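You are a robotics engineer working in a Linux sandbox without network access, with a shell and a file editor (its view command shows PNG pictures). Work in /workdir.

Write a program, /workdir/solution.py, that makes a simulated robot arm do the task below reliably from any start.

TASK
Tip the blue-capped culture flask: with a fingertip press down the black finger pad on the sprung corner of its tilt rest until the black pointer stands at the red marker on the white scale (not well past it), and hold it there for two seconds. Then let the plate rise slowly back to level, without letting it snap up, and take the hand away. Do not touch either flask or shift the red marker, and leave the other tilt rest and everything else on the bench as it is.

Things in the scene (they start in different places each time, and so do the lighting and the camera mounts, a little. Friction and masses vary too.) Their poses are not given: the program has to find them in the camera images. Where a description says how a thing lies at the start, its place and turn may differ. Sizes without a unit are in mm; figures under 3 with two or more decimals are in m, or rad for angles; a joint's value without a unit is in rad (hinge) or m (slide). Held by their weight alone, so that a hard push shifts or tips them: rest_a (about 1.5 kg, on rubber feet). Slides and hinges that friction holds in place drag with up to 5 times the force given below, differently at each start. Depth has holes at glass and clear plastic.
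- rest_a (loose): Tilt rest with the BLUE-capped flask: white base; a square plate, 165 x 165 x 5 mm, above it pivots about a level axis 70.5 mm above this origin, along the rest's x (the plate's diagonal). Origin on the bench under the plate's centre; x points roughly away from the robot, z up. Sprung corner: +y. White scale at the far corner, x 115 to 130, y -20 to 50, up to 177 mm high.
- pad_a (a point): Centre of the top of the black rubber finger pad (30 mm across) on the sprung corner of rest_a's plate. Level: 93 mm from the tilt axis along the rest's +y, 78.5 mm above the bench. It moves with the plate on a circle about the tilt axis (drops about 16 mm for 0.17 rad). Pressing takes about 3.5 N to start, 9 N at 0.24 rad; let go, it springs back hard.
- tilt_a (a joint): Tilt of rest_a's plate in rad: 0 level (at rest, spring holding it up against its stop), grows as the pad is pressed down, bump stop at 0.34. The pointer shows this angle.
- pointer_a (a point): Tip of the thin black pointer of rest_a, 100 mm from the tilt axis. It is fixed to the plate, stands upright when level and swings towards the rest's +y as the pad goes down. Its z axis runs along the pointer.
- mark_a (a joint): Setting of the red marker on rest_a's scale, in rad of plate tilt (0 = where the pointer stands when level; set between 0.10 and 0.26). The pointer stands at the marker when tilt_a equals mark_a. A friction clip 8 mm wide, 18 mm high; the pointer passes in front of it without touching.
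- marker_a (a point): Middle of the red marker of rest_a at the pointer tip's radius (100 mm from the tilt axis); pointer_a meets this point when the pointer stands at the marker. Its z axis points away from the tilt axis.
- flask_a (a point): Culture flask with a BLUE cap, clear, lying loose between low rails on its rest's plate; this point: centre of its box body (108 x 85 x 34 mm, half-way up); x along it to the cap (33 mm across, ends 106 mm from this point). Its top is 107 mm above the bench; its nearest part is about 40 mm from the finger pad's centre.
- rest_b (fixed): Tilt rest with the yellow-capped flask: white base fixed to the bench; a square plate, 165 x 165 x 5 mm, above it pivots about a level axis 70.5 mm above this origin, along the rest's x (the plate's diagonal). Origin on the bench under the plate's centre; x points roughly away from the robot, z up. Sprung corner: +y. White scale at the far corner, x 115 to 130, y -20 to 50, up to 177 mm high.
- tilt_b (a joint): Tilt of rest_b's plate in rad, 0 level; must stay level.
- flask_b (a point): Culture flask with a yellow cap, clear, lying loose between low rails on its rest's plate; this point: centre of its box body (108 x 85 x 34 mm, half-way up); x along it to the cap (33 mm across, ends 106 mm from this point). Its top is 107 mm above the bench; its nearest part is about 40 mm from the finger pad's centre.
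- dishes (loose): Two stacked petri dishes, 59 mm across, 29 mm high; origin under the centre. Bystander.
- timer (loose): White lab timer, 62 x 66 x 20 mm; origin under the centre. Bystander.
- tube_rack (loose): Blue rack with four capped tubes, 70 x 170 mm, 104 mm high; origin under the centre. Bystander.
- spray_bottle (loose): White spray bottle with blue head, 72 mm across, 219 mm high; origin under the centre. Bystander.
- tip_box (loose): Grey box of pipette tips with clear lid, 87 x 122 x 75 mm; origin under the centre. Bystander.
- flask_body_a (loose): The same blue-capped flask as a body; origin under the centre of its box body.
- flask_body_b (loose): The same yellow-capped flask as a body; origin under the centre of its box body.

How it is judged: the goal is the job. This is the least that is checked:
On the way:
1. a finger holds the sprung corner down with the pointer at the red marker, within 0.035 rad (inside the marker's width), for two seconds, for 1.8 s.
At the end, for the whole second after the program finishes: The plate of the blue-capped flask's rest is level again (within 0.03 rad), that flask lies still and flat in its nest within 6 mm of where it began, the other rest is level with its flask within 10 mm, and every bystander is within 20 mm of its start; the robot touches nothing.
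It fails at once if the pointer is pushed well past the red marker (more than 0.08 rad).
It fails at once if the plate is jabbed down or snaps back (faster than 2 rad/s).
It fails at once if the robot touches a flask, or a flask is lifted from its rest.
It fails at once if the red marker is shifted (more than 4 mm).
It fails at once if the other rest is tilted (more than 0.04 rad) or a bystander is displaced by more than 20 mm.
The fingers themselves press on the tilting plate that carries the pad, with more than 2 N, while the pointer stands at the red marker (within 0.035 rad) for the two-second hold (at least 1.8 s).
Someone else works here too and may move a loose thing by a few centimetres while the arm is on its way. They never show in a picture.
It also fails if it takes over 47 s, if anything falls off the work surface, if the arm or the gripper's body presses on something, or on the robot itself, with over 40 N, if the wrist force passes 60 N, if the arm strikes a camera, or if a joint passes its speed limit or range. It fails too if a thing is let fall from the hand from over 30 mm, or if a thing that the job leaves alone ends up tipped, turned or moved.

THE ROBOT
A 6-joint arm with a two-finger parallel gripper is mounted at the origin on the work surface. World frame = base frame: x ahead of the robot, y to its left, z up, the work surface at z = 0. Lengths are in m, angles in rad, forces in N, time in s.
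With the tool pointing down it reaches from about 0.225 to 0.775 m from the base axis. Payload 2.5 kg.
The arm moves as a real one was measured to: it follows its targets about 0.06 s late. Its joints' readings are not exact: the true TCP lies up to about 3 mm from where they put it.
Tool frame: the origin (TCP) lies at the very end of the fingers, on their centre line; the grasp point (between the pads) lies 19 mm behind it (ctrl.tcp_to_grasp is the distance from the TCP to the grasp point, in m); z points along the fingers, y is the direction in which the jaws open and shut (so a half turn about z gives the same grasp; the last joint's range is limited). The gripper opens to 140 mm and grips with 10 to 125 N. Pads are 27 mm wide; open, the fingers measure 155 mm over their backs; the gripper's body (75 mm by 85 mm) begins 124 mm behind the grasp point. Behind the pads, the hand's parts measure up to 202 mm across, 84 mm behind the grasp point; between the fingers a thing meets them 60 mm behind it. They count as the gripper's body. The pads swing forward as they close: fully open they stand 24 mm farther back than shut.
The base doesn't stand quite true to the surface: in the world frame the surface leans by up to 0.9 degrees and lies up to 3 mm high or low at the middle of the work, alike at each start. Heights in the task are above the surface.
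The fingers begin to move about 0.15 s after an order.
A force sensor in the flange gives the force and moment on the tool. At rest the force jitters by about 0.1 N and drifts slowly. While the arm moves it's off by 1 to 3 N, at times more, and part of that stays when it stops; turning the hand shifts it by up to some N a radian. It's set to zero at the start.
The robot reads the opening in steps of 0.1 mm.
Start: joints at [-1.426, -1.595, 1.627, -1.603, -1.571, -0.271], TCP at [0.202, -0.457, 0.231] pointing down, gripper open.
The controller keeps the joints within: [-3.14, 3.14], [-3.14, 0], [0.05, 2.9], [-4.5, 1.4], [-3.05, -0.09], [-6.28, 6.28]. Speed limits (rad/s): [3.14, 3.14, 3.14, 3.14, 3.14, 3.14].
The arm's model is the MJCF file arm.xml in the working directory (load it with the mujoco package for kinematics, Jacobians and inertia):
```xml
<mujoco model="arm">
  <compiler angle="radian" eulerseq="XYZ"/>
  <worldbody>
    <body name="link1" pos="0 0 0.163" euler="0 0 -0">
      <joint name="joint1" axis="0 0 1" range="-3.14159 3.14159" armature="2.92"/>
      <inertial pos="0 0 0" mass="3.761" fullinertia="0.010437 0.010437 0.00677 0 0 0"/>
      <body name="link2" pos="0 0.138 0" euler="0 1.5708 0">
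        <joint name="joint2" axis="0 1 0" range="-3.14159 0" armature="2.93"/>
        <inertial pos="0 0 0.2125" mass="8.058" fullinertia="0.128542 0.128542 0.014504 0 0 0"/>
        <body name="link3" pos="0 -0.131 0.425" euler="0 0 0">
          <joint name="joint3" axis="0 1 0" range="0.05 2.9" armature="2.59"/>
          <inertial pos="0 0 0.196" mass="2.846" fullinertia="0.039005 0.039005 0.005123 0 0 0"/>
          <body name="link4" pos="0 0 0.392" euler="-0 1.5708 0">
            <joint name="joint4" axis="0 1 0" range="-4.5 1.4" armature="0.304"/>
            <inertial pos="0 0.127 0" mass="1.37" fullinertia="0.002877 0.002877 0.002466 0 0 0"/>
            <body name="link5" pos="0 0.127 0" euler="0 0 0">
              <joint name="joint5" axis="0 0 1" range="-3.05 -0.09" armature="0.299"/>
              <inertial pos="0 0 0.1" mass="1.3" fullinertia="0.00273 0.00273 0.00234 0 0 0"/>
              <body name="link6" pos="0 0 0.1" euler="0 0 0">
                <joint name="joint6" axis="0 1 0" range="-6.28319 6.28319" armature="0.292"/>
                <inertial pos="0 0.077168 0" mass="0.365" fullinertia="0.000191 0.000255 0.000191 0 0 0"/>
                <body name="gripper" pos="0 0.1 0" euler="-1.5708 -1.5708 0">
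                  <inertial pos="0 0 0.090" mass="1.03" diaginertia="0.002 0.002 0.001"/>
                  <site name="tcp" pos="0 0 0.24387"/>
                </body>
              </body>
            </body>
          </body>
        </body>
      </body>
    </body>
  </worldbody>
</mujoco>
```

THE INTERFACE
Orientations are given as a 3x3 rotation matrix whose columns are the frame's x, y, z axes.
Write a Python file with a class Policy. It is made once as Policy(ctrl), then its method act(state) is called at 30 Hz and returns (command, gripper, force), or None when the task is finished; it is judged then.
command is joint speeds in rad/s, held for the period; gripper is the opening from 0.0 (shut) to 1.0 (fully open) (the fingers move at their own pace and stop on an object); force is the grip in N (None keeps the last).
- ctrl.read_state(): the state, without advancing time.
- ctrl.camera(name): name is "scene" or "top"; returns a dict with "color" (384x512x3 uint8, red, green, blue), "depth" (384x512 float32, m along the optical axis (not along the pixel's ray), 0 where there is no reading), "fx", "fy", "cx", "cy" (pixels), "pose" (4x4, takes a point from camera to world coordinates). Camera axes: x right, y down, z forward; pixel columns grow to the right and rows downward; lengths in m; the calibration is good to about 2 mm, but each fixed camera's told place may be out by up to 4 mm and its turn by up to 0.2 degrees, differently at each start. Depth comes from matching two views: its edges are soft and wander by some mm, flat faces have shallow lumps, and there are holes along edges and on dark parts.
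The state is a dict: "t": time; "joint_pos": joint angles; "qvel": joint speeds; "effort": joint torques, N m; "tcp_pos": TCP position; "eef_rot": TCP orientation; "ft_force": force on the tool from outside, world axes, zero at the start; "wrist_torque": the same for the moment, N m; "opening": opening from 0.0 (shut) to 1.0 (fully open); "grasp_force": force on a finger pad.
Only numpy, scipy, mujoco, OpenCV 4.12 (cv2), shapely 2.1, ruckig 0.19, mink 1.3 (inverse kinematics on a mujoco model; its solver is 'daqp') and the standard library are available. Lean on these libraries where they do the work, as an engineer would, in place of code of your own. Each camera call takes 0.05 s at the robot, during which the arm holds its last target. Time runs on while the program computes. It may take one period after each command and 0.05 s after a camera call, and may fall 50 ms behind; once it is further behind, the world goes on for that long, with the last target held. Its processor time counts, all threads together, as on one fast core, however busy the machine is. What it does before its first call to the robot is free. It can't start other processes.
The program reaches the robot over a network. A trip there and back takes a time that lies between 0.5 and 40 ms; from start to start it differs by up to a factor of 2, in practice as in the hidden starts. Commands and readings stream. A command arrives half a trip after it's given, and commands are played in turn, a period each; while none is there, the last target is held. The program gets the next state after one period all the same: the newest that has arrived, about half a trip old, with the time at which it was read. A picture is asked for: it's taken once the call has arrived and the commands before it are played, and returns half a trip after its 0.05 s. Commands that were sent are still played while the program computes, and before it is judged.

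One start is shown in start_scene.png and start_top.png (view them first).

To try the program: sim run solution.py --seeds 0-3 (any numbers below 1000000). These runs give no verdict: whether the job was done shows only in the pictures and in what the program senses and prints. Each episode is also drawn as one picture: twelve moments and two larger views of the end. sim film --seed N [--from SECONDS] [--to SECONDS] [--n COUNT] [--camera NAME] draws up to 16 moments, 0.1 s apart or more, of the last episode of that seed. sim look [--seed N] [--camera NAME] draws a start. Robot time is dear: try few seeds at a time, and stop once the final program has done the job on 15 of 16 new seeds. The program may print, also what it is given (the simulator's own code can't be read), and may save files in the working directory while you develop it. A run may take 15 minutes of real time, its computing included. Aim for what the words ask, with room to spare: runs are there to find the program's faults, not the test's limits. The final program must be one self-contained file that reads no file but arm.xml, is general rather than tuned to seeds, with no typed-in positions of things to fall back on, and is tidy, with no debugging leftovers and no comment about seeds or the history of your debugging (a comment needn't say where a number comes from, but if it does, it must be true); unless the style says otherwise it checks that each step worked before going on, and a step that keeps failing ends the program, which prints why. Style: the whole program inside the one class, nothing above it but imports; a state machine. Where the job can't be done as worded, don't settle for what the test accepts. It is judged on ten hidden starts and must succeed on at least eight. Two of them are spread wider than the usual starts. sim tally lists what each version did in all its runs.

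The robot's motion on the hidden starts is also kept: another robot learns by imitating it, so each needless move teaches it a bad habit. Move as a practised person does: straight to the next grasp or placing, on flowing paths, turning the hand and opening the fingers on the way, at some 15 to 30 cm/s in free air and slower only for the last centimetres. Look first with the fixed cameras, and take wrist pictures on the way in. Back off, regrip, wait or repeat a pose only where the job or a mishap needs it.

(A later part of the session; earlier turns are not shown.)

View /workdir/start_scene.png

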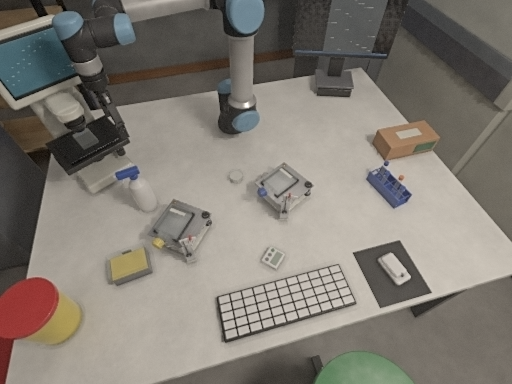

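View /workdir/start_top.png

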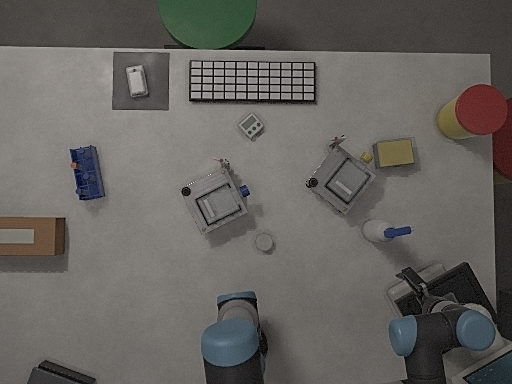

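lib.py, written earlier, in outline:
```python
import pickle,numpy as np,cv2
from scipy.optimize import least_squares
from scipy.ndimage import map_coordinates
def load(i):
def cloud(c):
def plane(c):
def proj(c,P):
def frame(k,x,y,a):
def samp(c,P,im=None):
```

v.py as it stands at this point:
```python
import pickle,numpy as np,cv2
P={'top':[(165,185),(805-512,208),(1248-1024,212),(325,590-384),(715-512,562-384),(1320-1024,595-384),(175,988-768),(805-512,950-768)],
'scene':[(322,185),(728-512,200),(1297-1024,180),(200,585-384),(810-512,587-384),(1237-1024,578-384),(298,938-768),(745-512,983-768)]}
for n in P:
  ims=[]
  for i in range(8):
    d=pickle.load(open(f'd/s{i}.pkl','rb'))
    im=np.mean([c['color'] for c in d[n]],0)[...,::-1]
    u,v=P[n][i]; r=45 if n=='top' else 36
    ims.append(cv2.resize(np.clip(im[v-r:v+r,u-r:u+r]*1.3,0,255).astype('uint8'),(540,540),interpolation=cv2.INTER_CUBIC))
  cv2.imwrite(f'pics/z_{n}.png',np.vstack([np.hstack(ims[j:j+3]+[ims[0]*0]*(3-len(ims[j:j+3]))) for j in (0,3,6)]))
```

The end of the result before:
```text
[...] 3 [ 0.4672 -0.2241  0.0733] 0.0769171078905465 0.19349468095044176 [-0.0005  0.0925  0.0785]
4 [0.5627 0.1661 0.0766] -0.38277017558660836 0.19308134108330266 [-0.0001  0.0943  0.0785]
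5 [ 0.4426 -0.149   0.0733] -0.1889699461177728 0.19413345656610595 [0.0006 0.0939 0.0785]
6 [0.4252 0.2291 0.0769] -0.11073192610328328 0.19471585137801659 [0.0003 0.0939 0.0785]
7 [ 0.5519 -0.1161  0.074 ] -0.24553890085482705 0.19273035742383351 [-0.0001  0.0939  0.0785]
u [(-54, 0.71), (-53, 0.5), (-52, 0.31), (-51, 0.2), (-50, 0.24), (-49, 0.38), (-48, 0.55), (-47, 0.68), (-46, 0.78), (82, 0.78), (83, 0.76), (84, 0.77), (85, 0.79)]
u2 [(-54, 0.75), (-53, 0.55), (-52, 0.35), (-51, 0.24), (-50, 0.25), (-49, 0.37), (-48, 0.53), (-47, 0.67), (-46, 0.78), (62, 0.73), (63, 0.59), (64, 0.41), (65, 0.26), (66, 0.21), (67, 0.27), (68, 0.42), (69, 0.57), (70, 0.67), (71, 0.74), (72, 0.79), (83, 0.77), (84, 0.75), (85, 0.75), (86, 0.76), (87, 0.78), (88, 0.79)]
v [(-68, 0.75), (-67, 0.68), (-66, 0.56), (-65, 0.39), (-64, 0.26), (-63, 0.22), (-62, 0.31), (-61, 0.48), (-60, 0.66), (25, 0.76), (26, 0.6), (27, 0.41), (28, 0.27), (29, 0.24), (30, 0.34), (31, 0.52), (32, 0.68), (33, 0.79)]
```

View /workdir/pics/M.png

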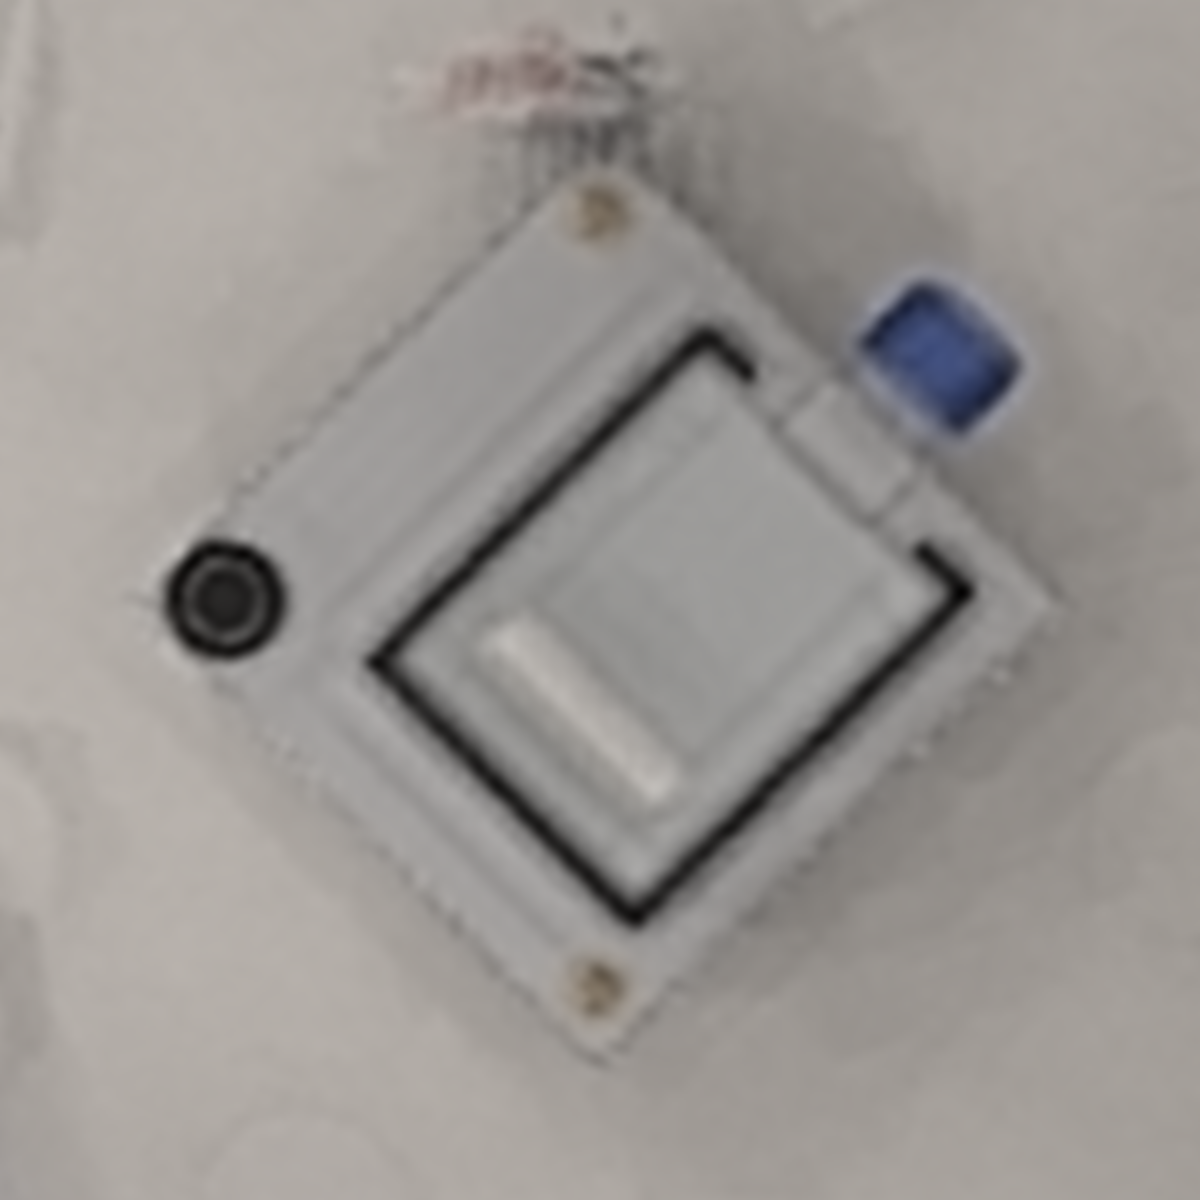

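```bash
cd /workdir; cat >> lib.py <<'E'
U=np.array([1,-1,0])/2**.5;V=np.array([1,1,0])/2**.5
def model(zr=.076):
    c=np.array([(65.8,12),(65.8,28.7),(-50.7,28.7),(-50.7,-63.2),(65.8,-63.2),(65.8,-46.5)])/1e3
    P=np.vstack([np.linspace(a,b,int(np.linalg.norm(b-a)/.003),endpoint=False) for a,b in zip(c,c[1:])])
    P=P[:,:1]*U+P[:,1:]*V+[0,0,zr]
    a=np.linspace(0,2*np.pi,24,endpoint=False)
    return np.vstack([P,np.c_[.0125*np.cos(a),.093+.0125*np.sin(a),a*0+.0765]])
def dark(c):
    g=c['color'].mean(2);s=cv2.GaussianBlur(g,(0,0),.7)
    return 1-s/cv2.morphologyEx(s,cv2.MORPH_CLOSE,np.ones((15,15)))
def fit(c,k,p,P):
    from scipy.optimize import minimize
    dk=dark(c)
    def f(q):
        R,t=frame(k,*(p+q*[1,1,10]));uv=proj(c,P@R.T+t);return -map_coordinates(dk,[uv[:,1],uv[:,0]],order=1).mean()
    g=np.arange(-.014,.015,.002);q=min((np.array([a,b,0]) for a in g for b in g),key=f)
    r=minimize(f,q,method='Nelder-Mead',options=dict(initial_simplex=q+np.vstack([np.zeros(3),np.eye(3)*.001]),xatol=2e-5));return p+r.x*[1,1,10],-r.fun
E
cat > g2.py <<'E'
from lib import *
np.set_printoptions(precision=4,suppress=True)
poses=np.load('d/poses.npy');ims=[];M=[]
Y,Z=np.meshgrid(np.arange(-.03,.06,.0004),np.arange(.195,.045,-.0004))
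for i in range(8):
    d=load(i);row=[];rays=[]
    for n in d:
        c=d[n];k=plane(c)[0];p,s=fit(c,k,poses[i],model());R,t=frame(k,*p)
        col=c['color'];red=(col[...,0]-(col[...,1]+col[...,2])/2)
        uv=proj(c,R@[.122,.018,.168]+t).round().astype(int);r=7
        w=red[uv[1]-r:uv[1]+r+1,uv[0]-r:uv[0]+r+1];w=w-np.median(w);mx=w.max();w=np.clip(w-.3*mx,0,None);vv,uu=np.mgrid[-r:r+1,-r:r+1]
        m=uv+[(w*uu).sum()/w.sum(),(w*vv).sum()/w.sum()]
        o=R.T@(c['pose'][:3,3]-t);e=R.T@c['pose'][:3,:3]@[(m[0]-c['cx'])/c['fx'],(m[1]-c['cy'])/c['fy'],1];e/=np.linalg.norm(e);rays.append((o,e))
        print(i,n,p-poses[i],round(s,2),mx.round(),e)
        if n=='scene':
            im=samp(c,np.stack([Y*0+.127,Y,Z],-1)@R.T+t);ims.append(np.clip(im[...,::-1]*1.3,0,255).astype('u1'))
    A=[np.eye(3)-np.outer(e,e) for o,e in rays];X=np.linalg.solve(sum(A),sum(a@o for a,(o,e) in zip(A,rays)))
    print('    marker',X,'r',np.hypot(X[1],X[2]-.0705).round(4),'ang',np.arctan2(X[1],X[2]-.0705).round(3),'miss',np.linalg.norm(A[0]@(X-rays[0][0])).round(4))
cv2.imwrite('pics/sc.png',np.hstack(ims))
E
python g2.py
```

View /workdir/pics/sc.png

```text
0 top [ 0.0001 -0.0006  0.0002] 0.59 21.0 [ 0.0635  0.2188 -0.9737]
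0 scene [-0.0127  0.0009  0.0002] 0.4 9.0 [-0.5653  0.1775 -0.8056]
    marker [0.1214 0.0149 0.1602] r 0.091 ang 0.165 miss 0.0007
1 top [0.0001 0.     0.0013] 0.57 21.0 [ 0.0679 -0.0895 -0.9937]
1 scene [ 0.0036 -0.0086 -0.0042] 0.36 14.0 [-0.4553  0.3479 -0.8196]
    marker [0.1214 0.019  0.1683] r 0.0997 ang 0.192 miss 0.0008
2 top [ 0.0001 -0.0001 -0.0009] 0.61 18.0 [ 0.0762  0.0582 -0.9954]
2 scene [-0.0064  0.0041 -0.0232] 0.4 17.0 [-0.5932  0.0093 -0.805 ]
    marker [0.122  0.0223 0.1666] r 0.0986 ang 0.228 miss 0.001
3 top [-0.0002  0.0001 -0.0009] 0.54 17.0 [ 0.0869 -0.1449 -0.9856]
3 scene [-0.0002  0.0046 -0.0133] 0.4 26.0 [-0.5425  0.0487 -0.8387]
    marker [0.1227 0.0274 0.1662] r 0.0995 ang 0.279 miss 0.0001
4 top [ 0.0001 -0.0003  0.    ] 0.56 17.0 [ 0.1305  0.161  -0.9783]
4 scene [-0.0089 -0.0023 -0.018 ] 0.4 16.0 [-0.5356  0.1171 -0.8363]
    marker [0.1203 0.0163 0.1695] r 0.1004 ang 0.163 miss 0.0015
5 top [-0.      0.0002  0.0011] 0.61 18.0 [ 0.1153 -0.1023 -0.9881]
5 scene [-0.0015 -0.0036 -0.0164] 0.45 21.0 [-0.5474 -0.0596 -0.8348]
    marker [0.1216 0.0253 0.1672] r 0.1 ang 0.256 miss 0.001
6 top [ 0.0002 -0.0003 -0.0014] 0.52 18.0 [ 0.0383  0.1873 -0.9816]
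6 scene [ 0.0015  0.0008 -0.012 ] 0.35 12.0 [-0.5547  0.334  -0.762 ]
    marker [0.1211 0.023  0.1694] r 0.1015 ang 0.229 miss 0.0011
7 top [-0.0001 -0.0002 -0.0007] 0.59 18.0 [ 0.1932 -0.0447 -0.9802]
7 scene [-0.0081  0.0049 -0.0133] 0.41 27.0 [-0.4769 -0.0311 -0.8784]
    marker [0.1223 0.02   0.1658] r 0.0974 ang 0.207 miss 0.0001
```

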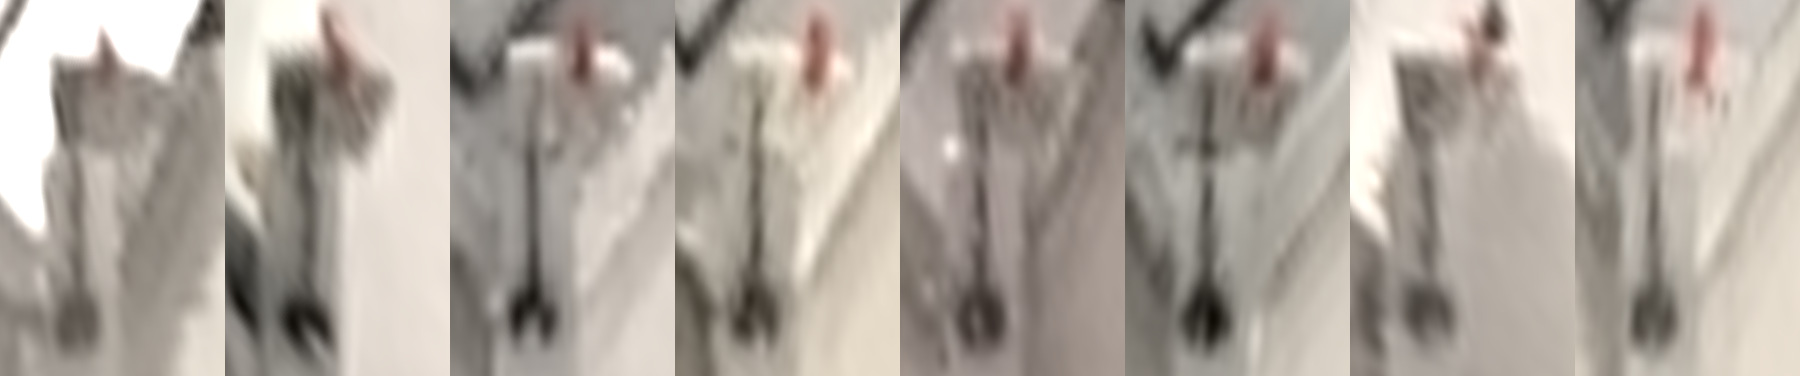

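```bash
cd /workdir; cat > g3.py <<'E'
from lib import *
np.set_printoptions(precision=4,suppress=True,linewidth=200)
pa=np.load('d/poses.npy')
B=[(332,163),(667-512,185),(1343-1024,172),(220,565-384),(857-512,580-384),(1220-1024,552-384),(287,956-768),(695-512,943-768)]
D=[load(i) for i in range(8)];items=[]
P=model()
for i in range(8):
    c=D[i]['top'];k=plane(c)[0];o=hit(c,k,B[i],.075)
    pb=max((fit(c,k,np.array([o[0],o[1],a]),P) for a in np.arange(-.8,.81,.1)),key=lambda r:r[1]);print(pb)
    items+=[(i,fit(c,k,pa[i],P)[0]),(i,pb[0])]
pickle.dump(items,open('d/items.pkl','wb'))
rows=[]
for n in('top','scene'):
  for ch in (0,1):
    row=[]
    for i,p in items[::2]:
        c=D[i][n];k=plane(c)[0];p=fit(c,k,p,P)[0];R,t=frame(k,*p);u,v=proj(c,R@[.122,.012,.16]+t).round().astype(int)
        im=c['color'][v-12:v+12,u-12:u+12]
        if ch: im=np.repeat((128+5*(im[...,0]-im@[.299,.587,.114]))[...,None],3,2)
        row.append(cv2.resize(np.clip(im[...,::-1]*(1 if ch else 1.3),0,255).astype('u1'),None,fx=10,fy=10,interpolation=0))
    rows.append(np.hstack(row))
cv2.imwrite('pics/raw.png',np.vstack(rows))
for zr in(.073,.076,.079,.082):
    r=[]
    for i,p in items:
        q=[fit(D[i][n],plane(D[i][n])[0],p,model(zr)) for n in('top','scene')];r.append([q[1][0][2]-q[0][0][2],q[1][1]])
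    print(zr,np.mean(r,0),np.std(r,0),np.array(r)[:,0])
E
python g3.py
```

View /workdir/pics/raw.png

```text
(array([ 0.6115, -0.269 ,  0.3421]), np.float64(0.5938704013824463))
(array([ 0.5398,  0.3139, -0.2658]), np.float64(0.5222276449203491))
(array([ 0.6027, -0.2279, -0.4091]), np.float64(0.5633190870285034))
(array([ 0.5385,  0.1186, -0.1186]), np.float64(0.5534270405769348))
(array([ 0.5203, -0.2952, -0.6515]), np.float64(0.5858446359634399))
(array([ 0.5823,  0.1716, -0.8941]), np.float64(0.5851759910583496))
(array([ 0.5355, -0.132 , -0.1201]), np.float64(0.5115776062011719))
(array([0.567 , 0.2388, 0.5906]), np.float64(0.5964256525039673))
0.073 [-0.0195  0.4027] [0.0103 0.0403] [-0.0085 -0.0194 -0.0122 -0.0142 -0.0409 -0.0171 -0.0222 -0.0425 -0.0261 -0.0115 -0.0272 -0.0046 -0.0181 -0.009  -0.0217 -0.0174]
0.076 [-0.0108  0.4062] [0.009  0.0396] [ 0.0001 -0.0076 -0.0053 -0.0078 -0.022  -0.0112 -0.0124 -0.0323 -0.018  -0.0072 -0.0175  0.0082 -0.0108 -0.0037 -0.0127 -0.0132]
0.079 [-0.0023  0.4074] [0.0077 0.0385] [ 0.0061  0.0023 -0.0001 -0.0025 -0.0112 -0.0045 -0.0043 -0.0173 -0.0098 -0.0003 -0.006   0.0182 -0.003   0.0021 -0.0009 -0.0063]
0.082 [0.007  0.4065] [0.0075 0.0373] [ 0.0139  0.0094  0.0055  0.0091  0.0058  0.0086  0.0053 -0.0095 -0.0008  0.0042  0.0021  0.0243  0.0083  0.0155  0.0123 -0.0014]
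```

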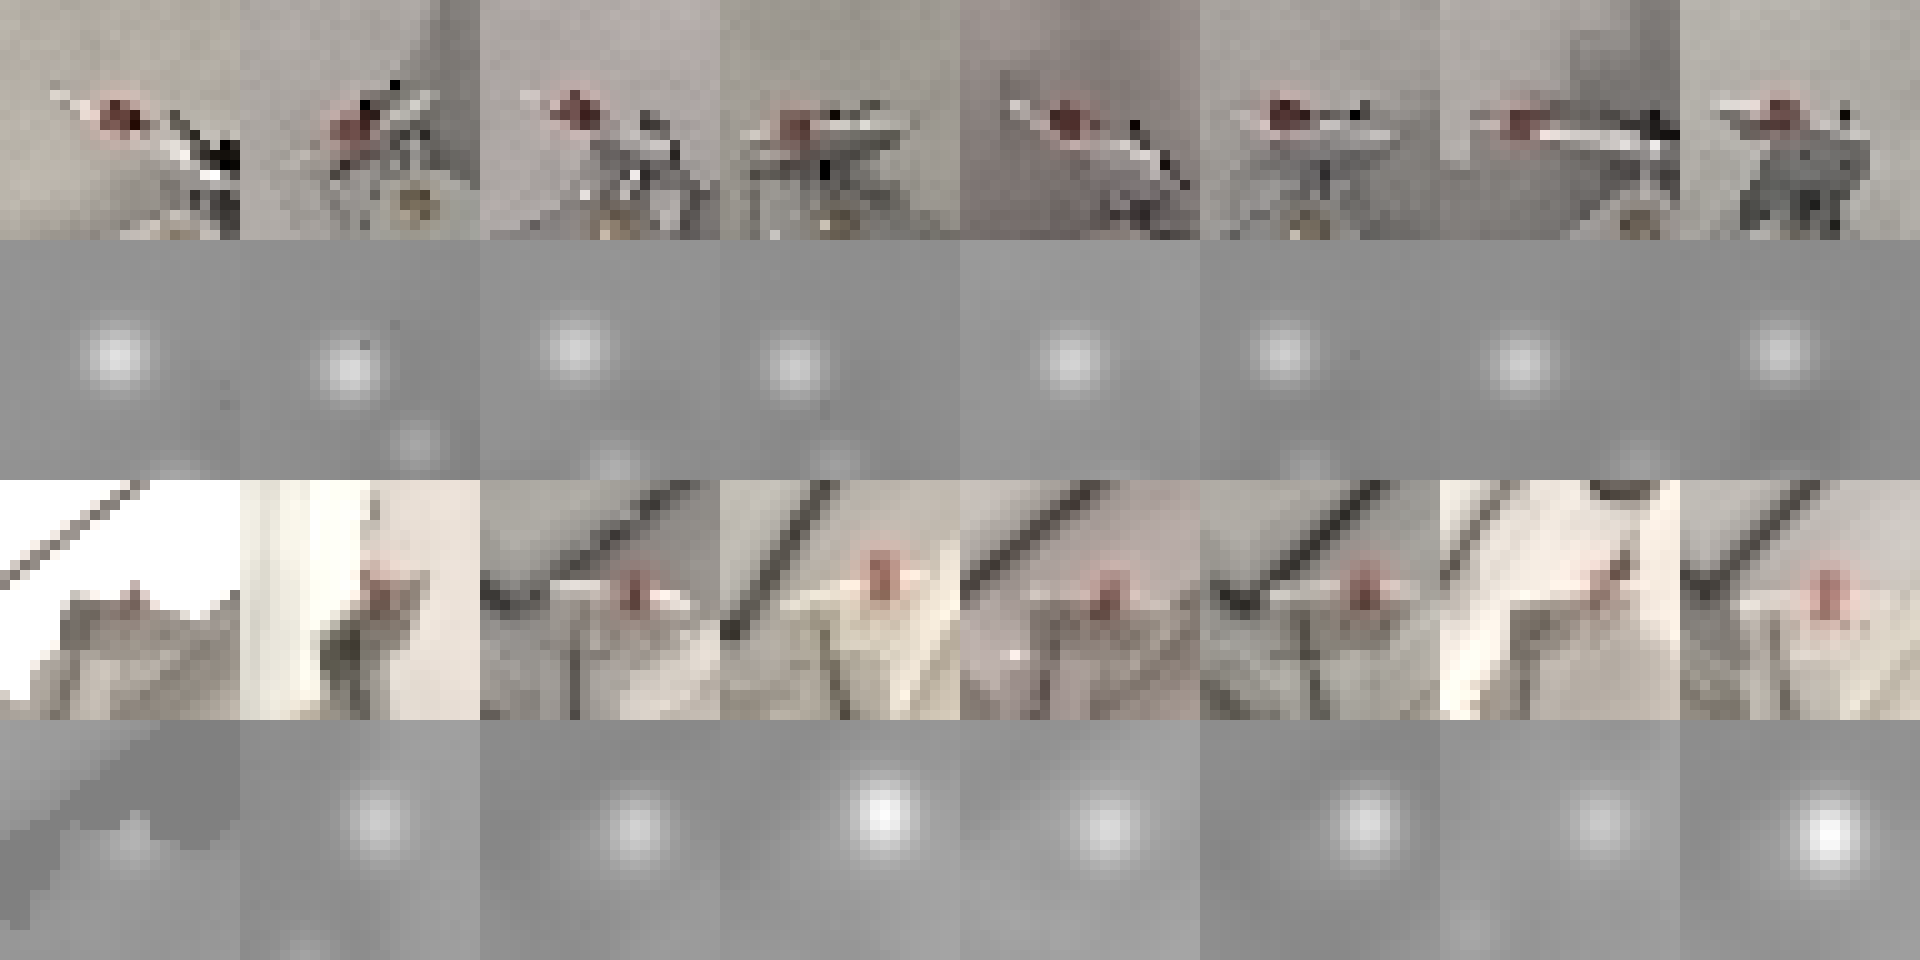

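```bash
cd /workdir; cat > g4.py <<'E'
from lib import *
np.set_printoptions(precision=4,suppress=True,linewidth=200)
items=pickle.load(open('d/items.pkl','rb'));D=[load(i) for i in range(8)];P=model(.0795)
P[:-24,:2]*=.997
def blob(c,R,t):
    col=c['color'];red=col[...,0]-col@[.299,.587,.114]
    a=np.linspace(.07,.3,24);uv=proj(c,np.c_[a*0+.122,.103*np.sin(a),.0705+.103*np.cos(a)]@R.T+t)
    m=uv[np.argmax(map_coordinates(red,uv.T[::-1],order=1))];u,v=m.round().astype(int);vv,uu=np.mgrid[v-4:v+5,u-4:u+5];w=red[vv,uu];ok=col[vv,uu].max(2)<250
    r=least_squares(lambda q:(q[2]*np.exp(-((uu-q[0])**2+(vv-q[1])**2)/2/q[4]**2)+q[3]+q[5]*(uu-u)+q[6]*(vv-v)-w)[ok],[*m,15,0,1.8,0,0]);m=r.x
    o=R.T@(c['pose'][:3,3]-t);e=R.T@c['pose'][:3,:3]@[(m[0]-c['cx'])/c['fx'],(m[1]-c['cy'])/c['fy'],1];return o,e/np.linalg.norm(e),m[2],m[4]
def ang(X): return np.arctan2(X[1],X[2]-.0705)
def cyl(o,e,r):
    s=np.linspace(.5,1.6,22001)[:,None];X=o+s*e;return X[np.argmax(np.hypot(X[:,1],X[:,2]-.0705)<r)]
out=[]
for i,p in items:
    c=D[i]['top'];k=plane(c)[0];p=fit(c,k,p,P)[0];R,t=frame(k,*p);ot,et,at,st=blob(c,R,t)
    c=D[i]['scene'];k=plane(c)[0];q=fit(c,k,p,P)[0];dy=q[2]-p[2];q[2]=p[2];R,t=frame(k,*q);os_,es,as_,ss=blob(c,R,t)
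    g=c['color'].mean(2);ys=np.arange(-.01,.01,.0002);zs=np.arange(.09,.15,.002);Y,Z=np.meshgrid(ys,zs)
    def S(dy): return samp(c,np.stack([Y*0+.127,Y+dy,Z],-1)@R.T+t,g)
    py=ys[np.argmin((S(0)-(S(.004)+S(-.004))/2).mean(0))]
    Xt=cyl(ot,et,.104);Xs=cyl(os_,es,.1);Xp=os_+es*(.122-os_[0])/es[0]
    out.append([ang(Xt),Xt[0],et[1],ang(Xs),Xs[0],ang(Xp),es[1]/es[0],py,dy,at,as_]);print(i,np.array(out[-1]))
o=np.array(out);print(np.polyfit(o[:,6],o[:,7],1))
E
python g4.py
```

```text
0 [ 0.1268  0.1204  0.2188  0.1311  0.122   0.1312 -0.3131  0.0004  0.0086 16.174   7.3301]
0 [ 0.2403  0.121  -0.2027  0.2536  0.1193  0.2317 -0.3094  0.0004  0.0031 12.9584 12.2217]
1 [ 0.1799  0.1206 -0.0895  0.1905  0.1203  0.1726 -0.7707  0.0018  0.0024 16.1479 11.3341]
1 [ 0.1009  0.1204  0.2365  0.1294  0.1196  0.1104 -0.6408 -0.0008 -0.0002 14.5376 11.3685]
2 [ 0.2024  0.1215  0.0581  0.2017  0.12    0.1956 -0.0378 -0.0002 -0.0076 13.76   13.1629]
2 [ 0.2492  0.1214 -0.0978  0.2487  0.1194  0.2495  0.6344  0.     -0.0025 10.8731 14.9773]
3 [ 0.2654  0.1217 -0.1451  0.2644  0.1202  0.2557 -0.1027  0.0006 -0.0025 13.506  19.787 ]
3 [ 0.1535  0.1215  0.102   0.1548  0.1211  0.148  -0.5252  0.0004 -0.0171 12.7815 19.1098]
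4 [ 0.1428  0.1198  0.1613  0.1624  0.118   0.1442 -0.2352  0.0004 -0.0064 13.0601 12.4304]
4 [ 0.2478  0.1201 -0.1047  0.2333  0.1193  0.2539  1.5404  0.      0.0009 13.2554 11.0103]
5 [ 0.2365  0.1208 -0.1023  0.2437  0.1189  0.2356  0.0909  0.0006 -0.0065 13.7115 16.4552]
5 [ 0.1558  0.1201  0.1633  0.16    0.1195  0.1614  0.3264  0.0004  0.0178 12.8869 13.7217]
6 [ 0.2114  0.1205  0.1872  0.2456  0.1181  0.2104 -0.6168 -0.0006 -0.0019 13.5646  9.1219]
6 [ 0.1048  0.1204 -0.0728  0.108   0.1194  0.1027 -0.0184  0.      0.0034 10.6174 11.6875]
7 [ 0.1935  0.1208 -0.0446  0.1858  0.1214  0.1842  0.0532 -0.0002  0.0005 13.6829 21.0747]
7 [ 0.2496  0.1213  0.1078  0.2853  0.1215  0.2319 -8.7653  0.0058 -0.0058 13.5022 13.2312]
[-0.0006  0.0002]
```

```bash
cd /workdir; cat > solution.py <<'E'
import cv2
import mink
import mujoco
import numpy as np
import ruckig
from scipy.interpolate import BPoly
from scipy.optimize import least_squares
from scipy.spatial.transform import Rotation


class Policy:
    """Tips the blue-capped flask's rest to its red marker, holds it, and lets it rise.

    States: survey > travel > recheck > descend > touch > press > verify > hold >
    release > retreat > finish.  Each state is a method that plans a path or
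    inspects the sensors; act() plays the current path.  A rest's pose is
    (x, y, yaw) on the bench.  Units are m, rad, N and s.
    """

    DT = 1 / 30

    # The tilt rest, in its own frame.
    AXIS = np.array([0.0, 0.0, 0.0705])
    PAD = np.array([0.0, 0.093, 0.0785])
    CAP = np.array([0.060, -0.0845, 0.092])
    RAIL_Z = 0.0795
    # Corners of the black rails, along and across the flask (which lies at -45 degrees).
    RAILS = np.array([(65.6, 12.0), (65.6, 28.6), (-50.5, 28.6),
                      (-50.5, -63.0), (65.6, -63.0), (65.6, -46.4)]) / 1000
    POINTER_X = 0.127
    MARKER_X = 0.122
    MARKER_TOP_RADIUS = 0.104
    MARK_RANGE = (0.10, 0.26)

    # The hand.  Once the plate leans, only the fingertips' inner edge bears on the pad.
    TIP_HALF_THICKNESS = 0.0075
    AIM_OUTWARD = 0.004
    GRIP_FORCE = 40.0

    # Heights above the bench.
    ARCH_Z = 0.32       # of the path's control points: clears the spray bottle
    HOVER_Z = 0.135     # clears the flask even if the rest has been moved
    SLOW_Z = 0.091
    LOWEST_TOUCH_Z = 0.066
    AWAY_Z = 0.17

    FREE_SPEED = 0.28
    NEAR_SPEED = 0.15
    TOUCH_SPEED = 0.016
    PLATE_SPEED = 0.02

    TOUCH_FORCE = 2.0
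    FORCE_LIMIT = 25.0
    HOLD_TIME = 2.3
    MIN_MATCH = 0.15
    MAX_TRIES = 4

    def __init__(self, ctrl):
        self.ctrl = ctrl
        self.arm = mink.Configuration(mujoco.MjModel.from_xml_path("arm.xml"))
        self.task = mink.FrameTask("tcp", "site", position_cost=1.0, orientation_cost=0.5)
        self.limits = [mink.ConfigurationLimit(self.arm.model)]
        self.dark_points, self.light_points = self.rest_template()
        self.phase = self.survey
        self.path = []
        self.speed = 0.0
        self.opening = 1.0
        self.tries = {}
        self.failure = None
        self.contact = None

    def act(self, state):
        self.state = state
        while self.phase is not None:
            phase = self.phase
            phase()
            if self.phase == phase:
                return self.follow_path(), self.opening, self.GRIP_FORCE
        print(f"Failed: {self.failure}" if self.failure else "Done.")
        return None

    # ------------------------------------------------------------------ states

    def survey(self):
        """Find the rest with both cameras and read its marker."""
        top, scene = self.picture("top"), self.picture("scene")
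        self.up = {view["name"]: self.bench_normal(view) for view in (top, scene)}
        seen_top = self.find_rest(top)
        seen_scene = None if seen_top is None else self.find_rest(scene, near=seen_top)
        if seen_scene is None or np.linalg.norm(seen_scene[:2] - seen_top[:2]) > 0.03:
            return self.retry("the blue-capped flask's rest was not found")
        self.seen = np.append(seen_scene[:2], seen_top[2])
        self.scene_yaw_error = seen_scene[2] - seen_top[2]
        self.mark = self.read_marker(top, seen_top, scene, self.seen)
        if self.mark is None:
            return self.retry("the red marker could not be read")
        # The cameras' calibration errors are independent, so their mean is the best guess.
        self.rest = 0.55 * seen_top + 0.45 * self.seen
        self.up["arm"] = (self.up["top"] + self.up["scene"]) / 2
        print(f"Rest at {self.rest.round(3)}, marker at {self.mark:.3f} rad.")

        self.arm.update(self.state["joint_pos"])
        self.pos, self.rot = self.state["tcp_pos"].copy(), self.state["eef_rot"].copy()
        self.opening = 0.0
        start, end = self.pos, self.over_pad(self.HOVER_Z)
        crest = np.append((0.8 * start + 0.2 * end)[:2], self.ARCH_Z)
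        self.plan([crest, self.over_pad(self.ARCH_Z), end], self.FREE_SPEED, rot=self.hand_rotation())
        self.phase = self.travel

    def travel(self):
        if not self.path:
            self.phase = self.recheck

    def recheck(self):
        """Look again from above the pad: the rest may have been moved meanwhile."""
        if self.state["opening"] > 0.03:
            return self.retry("the fingers did not shut", limit=60)
        scene = self.picture("scene")
        seen = self.find_rest(scene, near=self.seen)
        if seen is None:
            return self.retry("the rest was lost from view")
        shift = seen - self.seen - [0, 0, self.scene_yaw_error]
        if np.linalg.norm(shift[:2]) > 0.004 or abs(shift[2]) > 0.04:
            print(f"The rest has been moved by {shift.round(3)}.")
            self.seen, self.rest = self.seen + shift, self.rest + shift
            self.plan([self.over_pad(self.HOVER_Z)], self.NEAR_SPEED, rot=self.hand_rotation())
            self.phase = self.travel
            return self.retry("the rest keeps moving")
        self.level_reading = self.read_tilt(scene, 0.0)
        self.force_zero = self.state["ft_force"].copy()
        self.plan([self.over_pad(self.SLOW_Z)], self.NEAR_SPEED, end_speed=self.TOUCH_SPEED)
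        self.phase = self.descend

    def descend(self):
        if self.push() > 8.0:
            return self.fail("the hand met something above the pad")
        if not self.path:
            self.samples = []
            self.plan([self.over_pad(self.LOWEST_TOUCH_Z)], self.TOUCH_SPEED)
            self.phase = self.touch

    def touch(self):
        """Creep down until the force steps up to the spring's preload."""
        self.samples.append((self.state["tcp_pos"].copy(), self.state["ft_force"].copy()))
        if len(self.samples) > 5:
            self.force_zero = np.median([force for _, force in self.samples[-10:-2]], axis=0)
            if self.push() > self.TOUCH_FORCE:
                self.contact = (self.samples[-1][0] + self.samples[-2][0]) / 2
                self.tilt = self.mark
                self.plan([self.tip_at(self.tilt)], self.PLATE_SPEED)
                self.phase = self.press
                return
        if not self.path:
            self.fail("the finger did not meet the pad")

    def press(self):
        if self.push() > self.FORCE_LIMIT:
            return self.fail("the plate does not yield")
        if self.path:
            self.since = self.state["t"]
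        elif self.state["t"] - self.since > 0.15:
            self.phase = self.verify

    def verify(self):
        """Compare the pointer with the marker."""
        print("reading", self.read_tilt(self.picture("scene"), self.tilt), self.level_reading, self.push())
        self.phase = self.hold

    def hold(self):
        if not 1.0 < self.push() < self.FORCE_LIMIT:
            return self.fail(f"the finger's force during the hold was {self.push():.1f} N")
        if self.state["t"] - self.since > self.HOLD_TIME:
            self.let_go()

    def release(self):
        if not self.path:
            self.plan([self.over_pad(self.AWAY_Z)], self.FREE_SPEED)
            self.phase = self.retreat

    def retreat(self):
        if not self.path:
            self.phase = self.finish

    def finish(self):
        """Check that the plate is level again."""
        print("reading", self.read_tilt(self.picture("scene"), 0.0))
        self.phase = None

    def let_go(self):
        """Rise slowly until the finger is just clear of the level pad."""
        self.plan([self.tip_at(-0.03)], self.PLATE_SPEED, end_speed=self.PLATE_SPEED)
        self.phase = self.release

    def retry(self, why, limit=MAX_TRIES):
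        """Count a failed attempt, and give up when it has failed too often."""
        self.tries[why] = self.tries.get(why, 0) + 1
        if self.tries[why] >= limit:
            self.fail(why)

    def fail(self, why):
        """End the program, first taking the hand away if it is down at the rest."""
        self.failure = why
        if self.contact is not None:
            self.let_go()
        elif self.phase in (self.descend, self.touch):
            self.path, self.speed = [], 0.0
            self.phase = self.release
        else:
            self.phase = None

    # ------------------------------------------------------------------ motion

    def push(self):
        """Upward force on the fingers."""
        return self.state["ft_force"][2] - self.force_zero[2]

    def over_pad(self, height):
        return self.place([0.0, self.PAD[1] + self.AIM_OUTWARD, height], self.rest, "arm")

    def hand_rotation(self):
        """Fingers square to the bench, jaws along the rest's y, by the smaller turn."""
        axes = self.rest_axes(self.rest[2], "arm")
        y = axes[:, 1] * np.sign(axes[:, 1] @ self.rot[:, 1] or 1.0)
        return np.column_stack([np.cross(y, -axes[:, 2]), y, -axes[:, 2]])

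    def tip_at(self, tilt):
        """TCP position that holds the plate at the given tilt."""
        edge = self.PAD + [0.0, self.AIM_OUTWARD - self.TIP_HALF_THICKNESS, 0.0]
        return self.contact + self.rest_axes(self.rest[2], "arm") @ (self.tilted(edge, tilt) - edge)

    def plan(self, points, speed, end_speed=0.0, rot=None):
        """Plan a jerk-limited move along a Bezier curve from the present target."""
        curve = BPoly(np.array([self.pos, *points])[:, None], [0, 1])(np.linspace(0, 1, 200))
        arc = np.append(0, np.cumsum(np.linalg.norm(np.diff(curve, axis=0), axis=1)))
        turn = np.zeros(3) if rot is None else Rotation.from_matrix(rot @ self.rot.T).as_rotvec()
        spec, timing = ruckig.InputParameter(1), ruckig.Trajectory(1)
        spec.current_position, spec.current_velocity = [0.0], [self.speed]
        spec.target_position, spec.target_velocity = [arc[-1]], [end_speed]
        spec.max_velocity, spec.max_acceleration, spec.max_jerk = [speed], [0.7], [5.0]
        if rot is not None:
            spec.minimum_duration = 0.2 + 1.5 * np.linalg.norm(turn)
        ruckig.Ruckig(1).calculate(spec, timing)
        steps = max(1, round(timing.duration / self.DT))
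        self.path = []
        for share in np.arange(1, steps + 1) / steps:
            (s,), (v,), _ = timing.at_time(share * timing.duration)
            pos = np.array([np.interp(s, arc, column) for column in curve.T])
            turned = Rotation.from_rotvec(turn * share ** 2 * (3 - 2 * share))
            self.path.append((pos, turned.as_matrix() @ self.rot, v))

    def follow_path(self):
        """Joint speeds that take the arm's target to the path's next pose."""
        if not self.path:
            return np.zeros(6)
        self.pos, self.rot, self.speed = self.path.pop(0)
        self.task.set_target(mink.SE3.from_rotation_and_translation(mink.SO3.from_matrix(self.rot), self.pos))
        before = self.arm.q
        for _ in range(2):
            velocity = mink.solve_ik(self.arm, [self.task], self.DT, "daqp", damping=1e-6, limits=self.limits)
            self.arm.integrate_inplace(velocity, self.DT)
        return (self.arm.q - before) / self.DT

    # ---------------------------------------------------------------- geometry

    def rest_axes(self, yaw, observer):
        """Axes of a rest standing on the bench, as the observer sees the bench lean."""
        up = self.up[observer]
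        lean = Rotation.from_rotvec([-up[1], up[0], 0.0]).as_matrix()
        c, s, zero = np.cos(yaw), np.sin(yaw), np.zeros_like(yaw)
        spin = np.stack([c, -s, zero, s, c, zero, zero, zero, zero + 1], axis=-1)
        return lean @ spin.reshape(np.shape(yaw) + (3, 3))

    def place(self, points, pose, observer):
        """World positions of points on a rest, for one pose or an array of poses."""
        up = self.up[observer]
        x, y, yaw = pose.T
        origin = np.stack([x, y, -(up[0] * (x - 0.5) + up[1] * y) / up[2]], axis=-1)
        turned = np.asarray(points) @ np.swapaxes(self.rest_axes(yaw, observer), -1, -2)
        return turned + (origin[:, None] if pose.ndim > 1 else origin)

    def tilted(self, points, tilt):
        """Where points fixed to the plate lie at the given tilt."""
        return Rotation.from_rotvec([-tilt, 0.0, 0.0]).apply(points - self.AXIS) + self.AXIS

    def rest_template(self):
        """Points on the black rails and pad, and points on the bright plate beside them."""
        to_rest = np.array([[1, -1, 0], [1, 1, 0]]) / np.sqrt(2)
        dark, light = [], []
        for a, b in zip(self.RAILS, self.RAILS[1:]):
            length = np.linalg.norm(b - a)
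            line = np.linspace(a, b, int(length / 0.005), endpoint=False)
            side = np.array([a[1] - b[1], b[0] - a[0]]) / length * 0.011
            dark.append(line @ to_rest + [0, 0, self.RAIL_Z])
            light += [(line[::2] + offset) @ to_rest + [0, 0, self.RAIL_Z] for offset in (side, -side)]
        angles = np.linspace(0, 2 * np.pi, 14, endpoint=False)
        ring = np.column_stack([np.cos(angles), np.sin(angles), np.zeros_like(angles)])
        dark.append(self.PAD - [0, 0, 0.002] + 0.0125 * ring)
        return np.vstack(dark), np.vstack(light)

    # -------------------------------------------------------------- perception

    def picture(self, name):
        """A camera picture with maps of local darkness, blueness and redness."""
        view = dict(self.ctrl.camera(name), name=name)
        color = view["color"].astype(np.float32)
        grey = cv2.cvtColor(color, cv2.COLOR_RGB2GRAY)
        soft = cv2.GaussianBlur(grey, (0, 0), 0.7) + 1
        view["grey"] = grey
        view["dark"] = 1 - soft / cv2.morphologyEx(soft, cv2.MORPH_CLOSE, np.ones((15, 15)))
        view["blue"] = color[..., 2] - grey
        view["red"] = color[..., 0] - grey
        return view

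    @staticmethod
    def project(view, points):
        p = (points - view["pose"][:3, 3]) @ view["pose"][:3, :3]
        return p[..., :2] / p[..., 2:] * [view["fx"], view["fy"]] + [view["cx"], view["cy"]]

    @staticmethod
    def rays(view, u, v):
        """World directions through pixels, scaled to unit depth."""
        x, y = (u - view["cx"]) / view["fx"], (v - view["cy"]) / view["fy"]
        return np.stack([x, y, np.ones_like(x)], axis=-1) @ view["pose"][:3, :3].T

    def sample(self, view, layer, points):
        """A picture layer's values at a two-dimensional array of world points."""
        pixels = self.project(view, points).astype(np.float32)
        return cv2.remap(view[layer], pixels, None, cv2.INTER_CUBIC)

    def bench_normal(self, view):
        """Fit a plane to the depth readings that lie on the bench."""
        v, u = np.mgrid[0:view["depth"].shape[0]:2, 0:view["depth"].shape[1]:2]
        p = (self.rays(view, u, v) * view["depth"][v, u, None] + view["pose"][:3, 3]).reshape(-1, 3)
        p = p[(abs(p[:, 0] - 0.43) < 0.33) & (abs(p[:, 1]) < 0.5) & (abs(p[:, 2]) < 0.04)]
        design = np.column_stack([p[:, :2], np.ones(len(p))])
        plane = np.array([0.0, 0.0, np.median(p[:, 2])])
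        for band in (0.02, 0.012, 0.008, 0.008):
            on = abs(design @ plane - p[:, 2]) < band
            plane = np.linalg.lstsq(design[on], p[on, 2], rcond=None)[0]
        normal = np.array([-plane[0], -plane[1], 1.0])
        return normal / np.linalg.norm(normal)

    def match(self, view, poses):
        """How well the rails and pad fit the picture, for each of an array of poses."""
        dark, light = (self.sample(view, "dark", self.place(points, poses, view["name"])).mean(axis=1)
                       for points in (self.dark_points, self.light_points))
        return dark - 0.5 * light

    def find_rest(self, view, near=None):
        """Pose of the rest under a blue cap, or None: swing the template round each blue spot."""
        blob = cv2.GaussianBlur(view["blue"], (0, 0), 2.5) - cv2.blur(view["blue"], (25, 25))
        v, u = np.nonzero((blob == cv2.dilate(blob, np.ones((9, 9)))) & (blob > 8))
        rays, eye = self.rays(view, u, v), view["pose"][:3, 3]
        caps = (eye + rays * ((self.CAP[2] - eye[2]) / rays[:, 2:]))[:, :2]
        if near is None:
            yaws = np.arange(-1.6, 1.6, 0.04)
            caps = caps[(caps[:, 0] > 0.15) & (np.linalg.norm(caps, axis=1) < 1.0)]
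        else:
            yaws = near[2] + np.arange(-0.6, 0.6, 0.04)
            expected = self.place(self.CAP, near, view["name"])[:2]
            caps = caps[np.linalg.norm(caps - expected, axis=1) < 0.12]
        if len(caps) == 0:
            return None
        grid = np.mgrid[-1:2, -1:2, -1:2].reshape(3, -1).T
        arms = (self.rest_axes(yaws, view["name"]) @ self.CAP)[:, :2]
        swings = [np.column_stack([cap - arms, yaws]) for cap in caps]
        scores = [self.match(view, swing) for swing in swings]
        found = []
        for i in np.argsort([-score.max() for score in scores])[:3]:
            poses = (swings[i][:, None] + grid[grid[:, 2] == 0] * 0.005).reshape(-1, 3)
            for step in (0.002, 0.002, 0.001, 0.001, 0.0005, 0.0005, 0.0002, 0.0002, 0.0):
                score = self.match(view, poses)
                poses = poses[score.argmax()] + grid * [step, step, 10 * step]
            found.append((score.max(), poses[0]))
        score, pose = max(found, key=lambda item: item[0])
        self.score = score
        return pose if score > self.MIN_MATCH else None

    def marker_ray(self, view, pose):
        """The camera's place and its ray to the marker's red spot in the rest's frame, or None."""
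        tip = self.AXIS + [self.MARKER_X, 0.0, 0.102]
        arc = self.place([self.tilted(tip, a) for a in np.arange(0.06, 0.3, 0.01)], pose, view["name"])
        u0, v0 = self.project(view, arc[self.sample(view, "red", arc[None]).argmax()]).round().astype(int)
        dv, du = np.mgrid[-4:5, -4:5]
        unclipped = view["color"][v0 + dv, u0 + du].max(axis=2) < 250
        red, du, dv = view["red"][v0 + dv, u0 + du][unclipped], du[unclipped], dv[unclipped]
        if len(red) < 40:
            return None

        def misfit(p):
            spot = p[2] * np.exp(-((du - p[0]) ** 2 + (dv - p[1]) ** 2) / (2 * p[3] ** 2))
            return spot + p[4] + p[5] * du + p[6] * dv - red

        u, v, height, width = least_squares(misfit, [0, 0, 14, 1.8, 0, 0, 0], method="lm").x[:4]
        if height < 4 or abs(width) > 3.5 or np.hypot(u, v) > 3:
            return None
        axes = self.rest_axes(pose[2], view["name"])
        eye = view["pose"][:3, 3] - self.place(self.AXIS, pose, view["name"])
        return eye @ axes, self.rays(view, u0 + u, v0 + v) @ axes

    def read_marker(self, top, top_pose, scene, scene_pose):
        """The marker's setting in rad, or None."""
        readings, weights = [], []
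        if sight := self.marker_ray(top, top_pose):
            # From above, the red spot is the clip's top: meet the cylinder that it slides on.
            eye, ray = sight[0][1:], sight[1][1:]
            y, z = eye + ray * np.roots([ray @ ray, 2 * eye @ ray, eye @ eye - self.MARKER_TOP_RADIUS ** 2]).real.min()
            readings.append(np.arctan2(y, z))
            weights.append(1.0)
        if sight := self.marker_ray(scene, scene_pose):
            # From the front, meet the scale's plane; the more aslant, the less this tells.
            eye, ray = sight
            aslant = abs(ray[1] / ray[0])
            if aslant < 1.5:
                _, y, z = eye + ray * (self.MARKER_X - eye[0]) / ray[0]
                readings.append(np.arctan2(y, z))
                weights.append(0.6 / (1 + 2 * aslant ** 2))
        if not readings or np.ptp(readings) > 0.05:
            return None
        mark = np.average(readings, weights=weights)
        bounded = np.clip(mark, *self.MARK_RANGE)
        return bounded if abs(mark - bounded) < 0.03 else None

    def read_tilt(self, view, expected):
        """The pointer's angle: the radial line that is darkest against its two sides."""
        angles = expected + np.arange(-0.1, 0.1, 0.002)
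        radii = np.arange(0.03, 0.09, 0.002)
        y, z = np.outer(np.sin(angles), radii), self.AXIS[2] + np.outer(np.cos(angles), radii)
        left, line, right = (
            self.sample(view, "grey", self.place(
                np.stack([np.full_like(y, self.POINTER_X), y + side, z], axis=-1), self.seen, view["name"]))
            for side in (-0.005, 0.0, 0.005))
        contrast = (1 - 2 * line / (left + right + 1)).mean(axis=1)
        return angles[contrast.argmax()], contrast.max()
E
cat > dbg.py <<'E'


_P=Policy
import pickle,time,os
class Policy(_P):
    def __init__(s,c):
        super().__init__(c); s.log=[]; s.pics=[]
    def picture(s,name):
        v=super().picture(name)
        s.pics.append((s.phase.__name__,s.state['t'],{k:v[k] for k in('name','color','depth','fx','fy','cx','cy','pose')}))
        return v
    def act(s,st):
        t=time.process_time(); r=super().act(st)
        s.log.append(dict(st,ph=s.phase.__name__ if s.phase else '',ref=getattr(s,'pos',None),q=s.arm.q,cpu=time.process_time()-t))
        if r is None:
            keep={k:v for k,v in s.__dict__.items() if isinstance(v,(np.ndarray,float,tuple,dict,np.floating)) or k in('log','pics')}
            fn='data/r%d_%d.pkl'%(round(s.rest[0]*1e3),round(s.rest[1]*1e3)); pickle.dump(keep,open(fn,'wb')); print(fn)
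        return r
E
cat > off.py <<'E'
import pickle,numpy as np,time
from solution import Policy
for i in range(8):
    d=pickle.load(open(f'd/s{i}.pkl','rb'))
    class C:
        def camera(s,n): return d[n][0]
    p=Policy(C());t=time.process_time();p.act(d['state']);t=time.process_time()-t
    path=np.array([a[0] for a in p.path]);n=len(path);v=0
    while p.path: v=np.maximum(v,abs(p.follow_path()))
    print(i,round(t,3),p.score,p.scene_yaw_error,n/30,v.round(2),p.read_tilt(p.picture('scene'),0))
    if i in(1,6): print(path[::8].round(3))
E
python off.py
```

```text
Rest at [ 0.531  0.272 -0.433], marker at 0.130 rad.
0 0.056 0.38069993 0.008000000000000562 3.933333333333333 [0.77 0.5  0.35 0.38 0.01 0.5 ] (np.float64(0.004000000000000087), np.float32(0.21573684))
Rest at [ 0.457 -0.135  0.407], marker at 0.178 rad.
1 0.047 0.33677983 -0.0029999999999994476 2.5 [0.68 0.32 0.48 0.64 0.01 0.33] (np.float64(0.0180000000000001), np.float32(0.30742386))
[[ 0.202 -0.457  0.231]
 [ 0.211 -0.44   0.246]
 [ 0.24  -0.385  0.272]
 [ 0.274 -0.322  0.286]
 [ 0.309 -0.257  0.289]
 [ 0.343 -0.193  0.28 ]
 [ 0.376 -0.131  0.259]
 [ 0.404 -0.077  0.218]
 [ 0.418 -0.05   0.16 ]
 [ 0.419 -0.047  0.135]]
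Rest at [ 0.446  0.085 -0.368], marker at 0.200 rad.
2 0.045 0.3307013 -0.004999999999999449 3.2333333333333334 [0.77 0.38 0.29 0.57 0.01 0.41] (np.float64(-0.007999999999999924), np.float32(0.3338597))
Rest at [ 0.467 -0.224  0.072], marker at 0.260 rad.
3 0.047 0.3526873 0.002000000000000557 2.3333333333333335 [0.63 0.22 0.46 0.64 0.   0.31] (np.float64(0.010000000000000092), np.float32(0.37362152))
Rest at [ 0.561  0.166 -0.375], marker at 0.142 rad.
4 0.044 0.3573679 -0.004999999999999449 3.6333333333333333 [0.72 0.46 0.28 0.43 0.01 0.41] (np.float64(0.002000000000000085), np.float32(0.29029253))
Rest at [ 0.443 -0.152 -0.19 ], marker at 0.236 rad.
5 0.045 0.38339892 -0.004999999999999449 2.533333333333333 [0.66 0.27 0.43 0.63 0.01 0.18] (np.float64(0.012000000000000094), np.float32(0.38140306))
Rest at [ 0.427  0.231 -0.107], marker at 0.208 rad.
6 0.043 0.31923553 -0.004999999999999449 3.6666666666666665 [0.89 0.47 0.23 0.51 0.01 0.47] (np.float64(-0.023999999999999938), np.float32(0.19748764))
[[ 0.202 -0.457  0.231]
 [ 0.208 -0.436  0.242]
 [ 0.227 -0.374  0.261]
 [ 0.248 -0.304  0.275]
 [ 0.269 -0.233  0.284]
 [ 0.291 -0.162  0.289]
 [ 0.312 -0.091  0.29 ]
 [ 0.334 -0.019  0.288]
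 [ 0.355  0.052  0.282]
 [ 0.377  0.122  0.272]
 [ 0.398  0.192  0.255]
 [ 0.417  0.258  0.228]
 [ 0.434  0.312  0.182]
 [ 0.438  0.326  0.142]]
Rest at [ 0.549 -0.114 -0.247], marker at 0.193 rad.
7 0.045 0.3570772 0.005000000000000615 2.8333333333333335 [0.63 0.32 0.31 0.54 0.01 0.19] (np.float64(-0.00399999999999992), np.float32(0.32234222))
```

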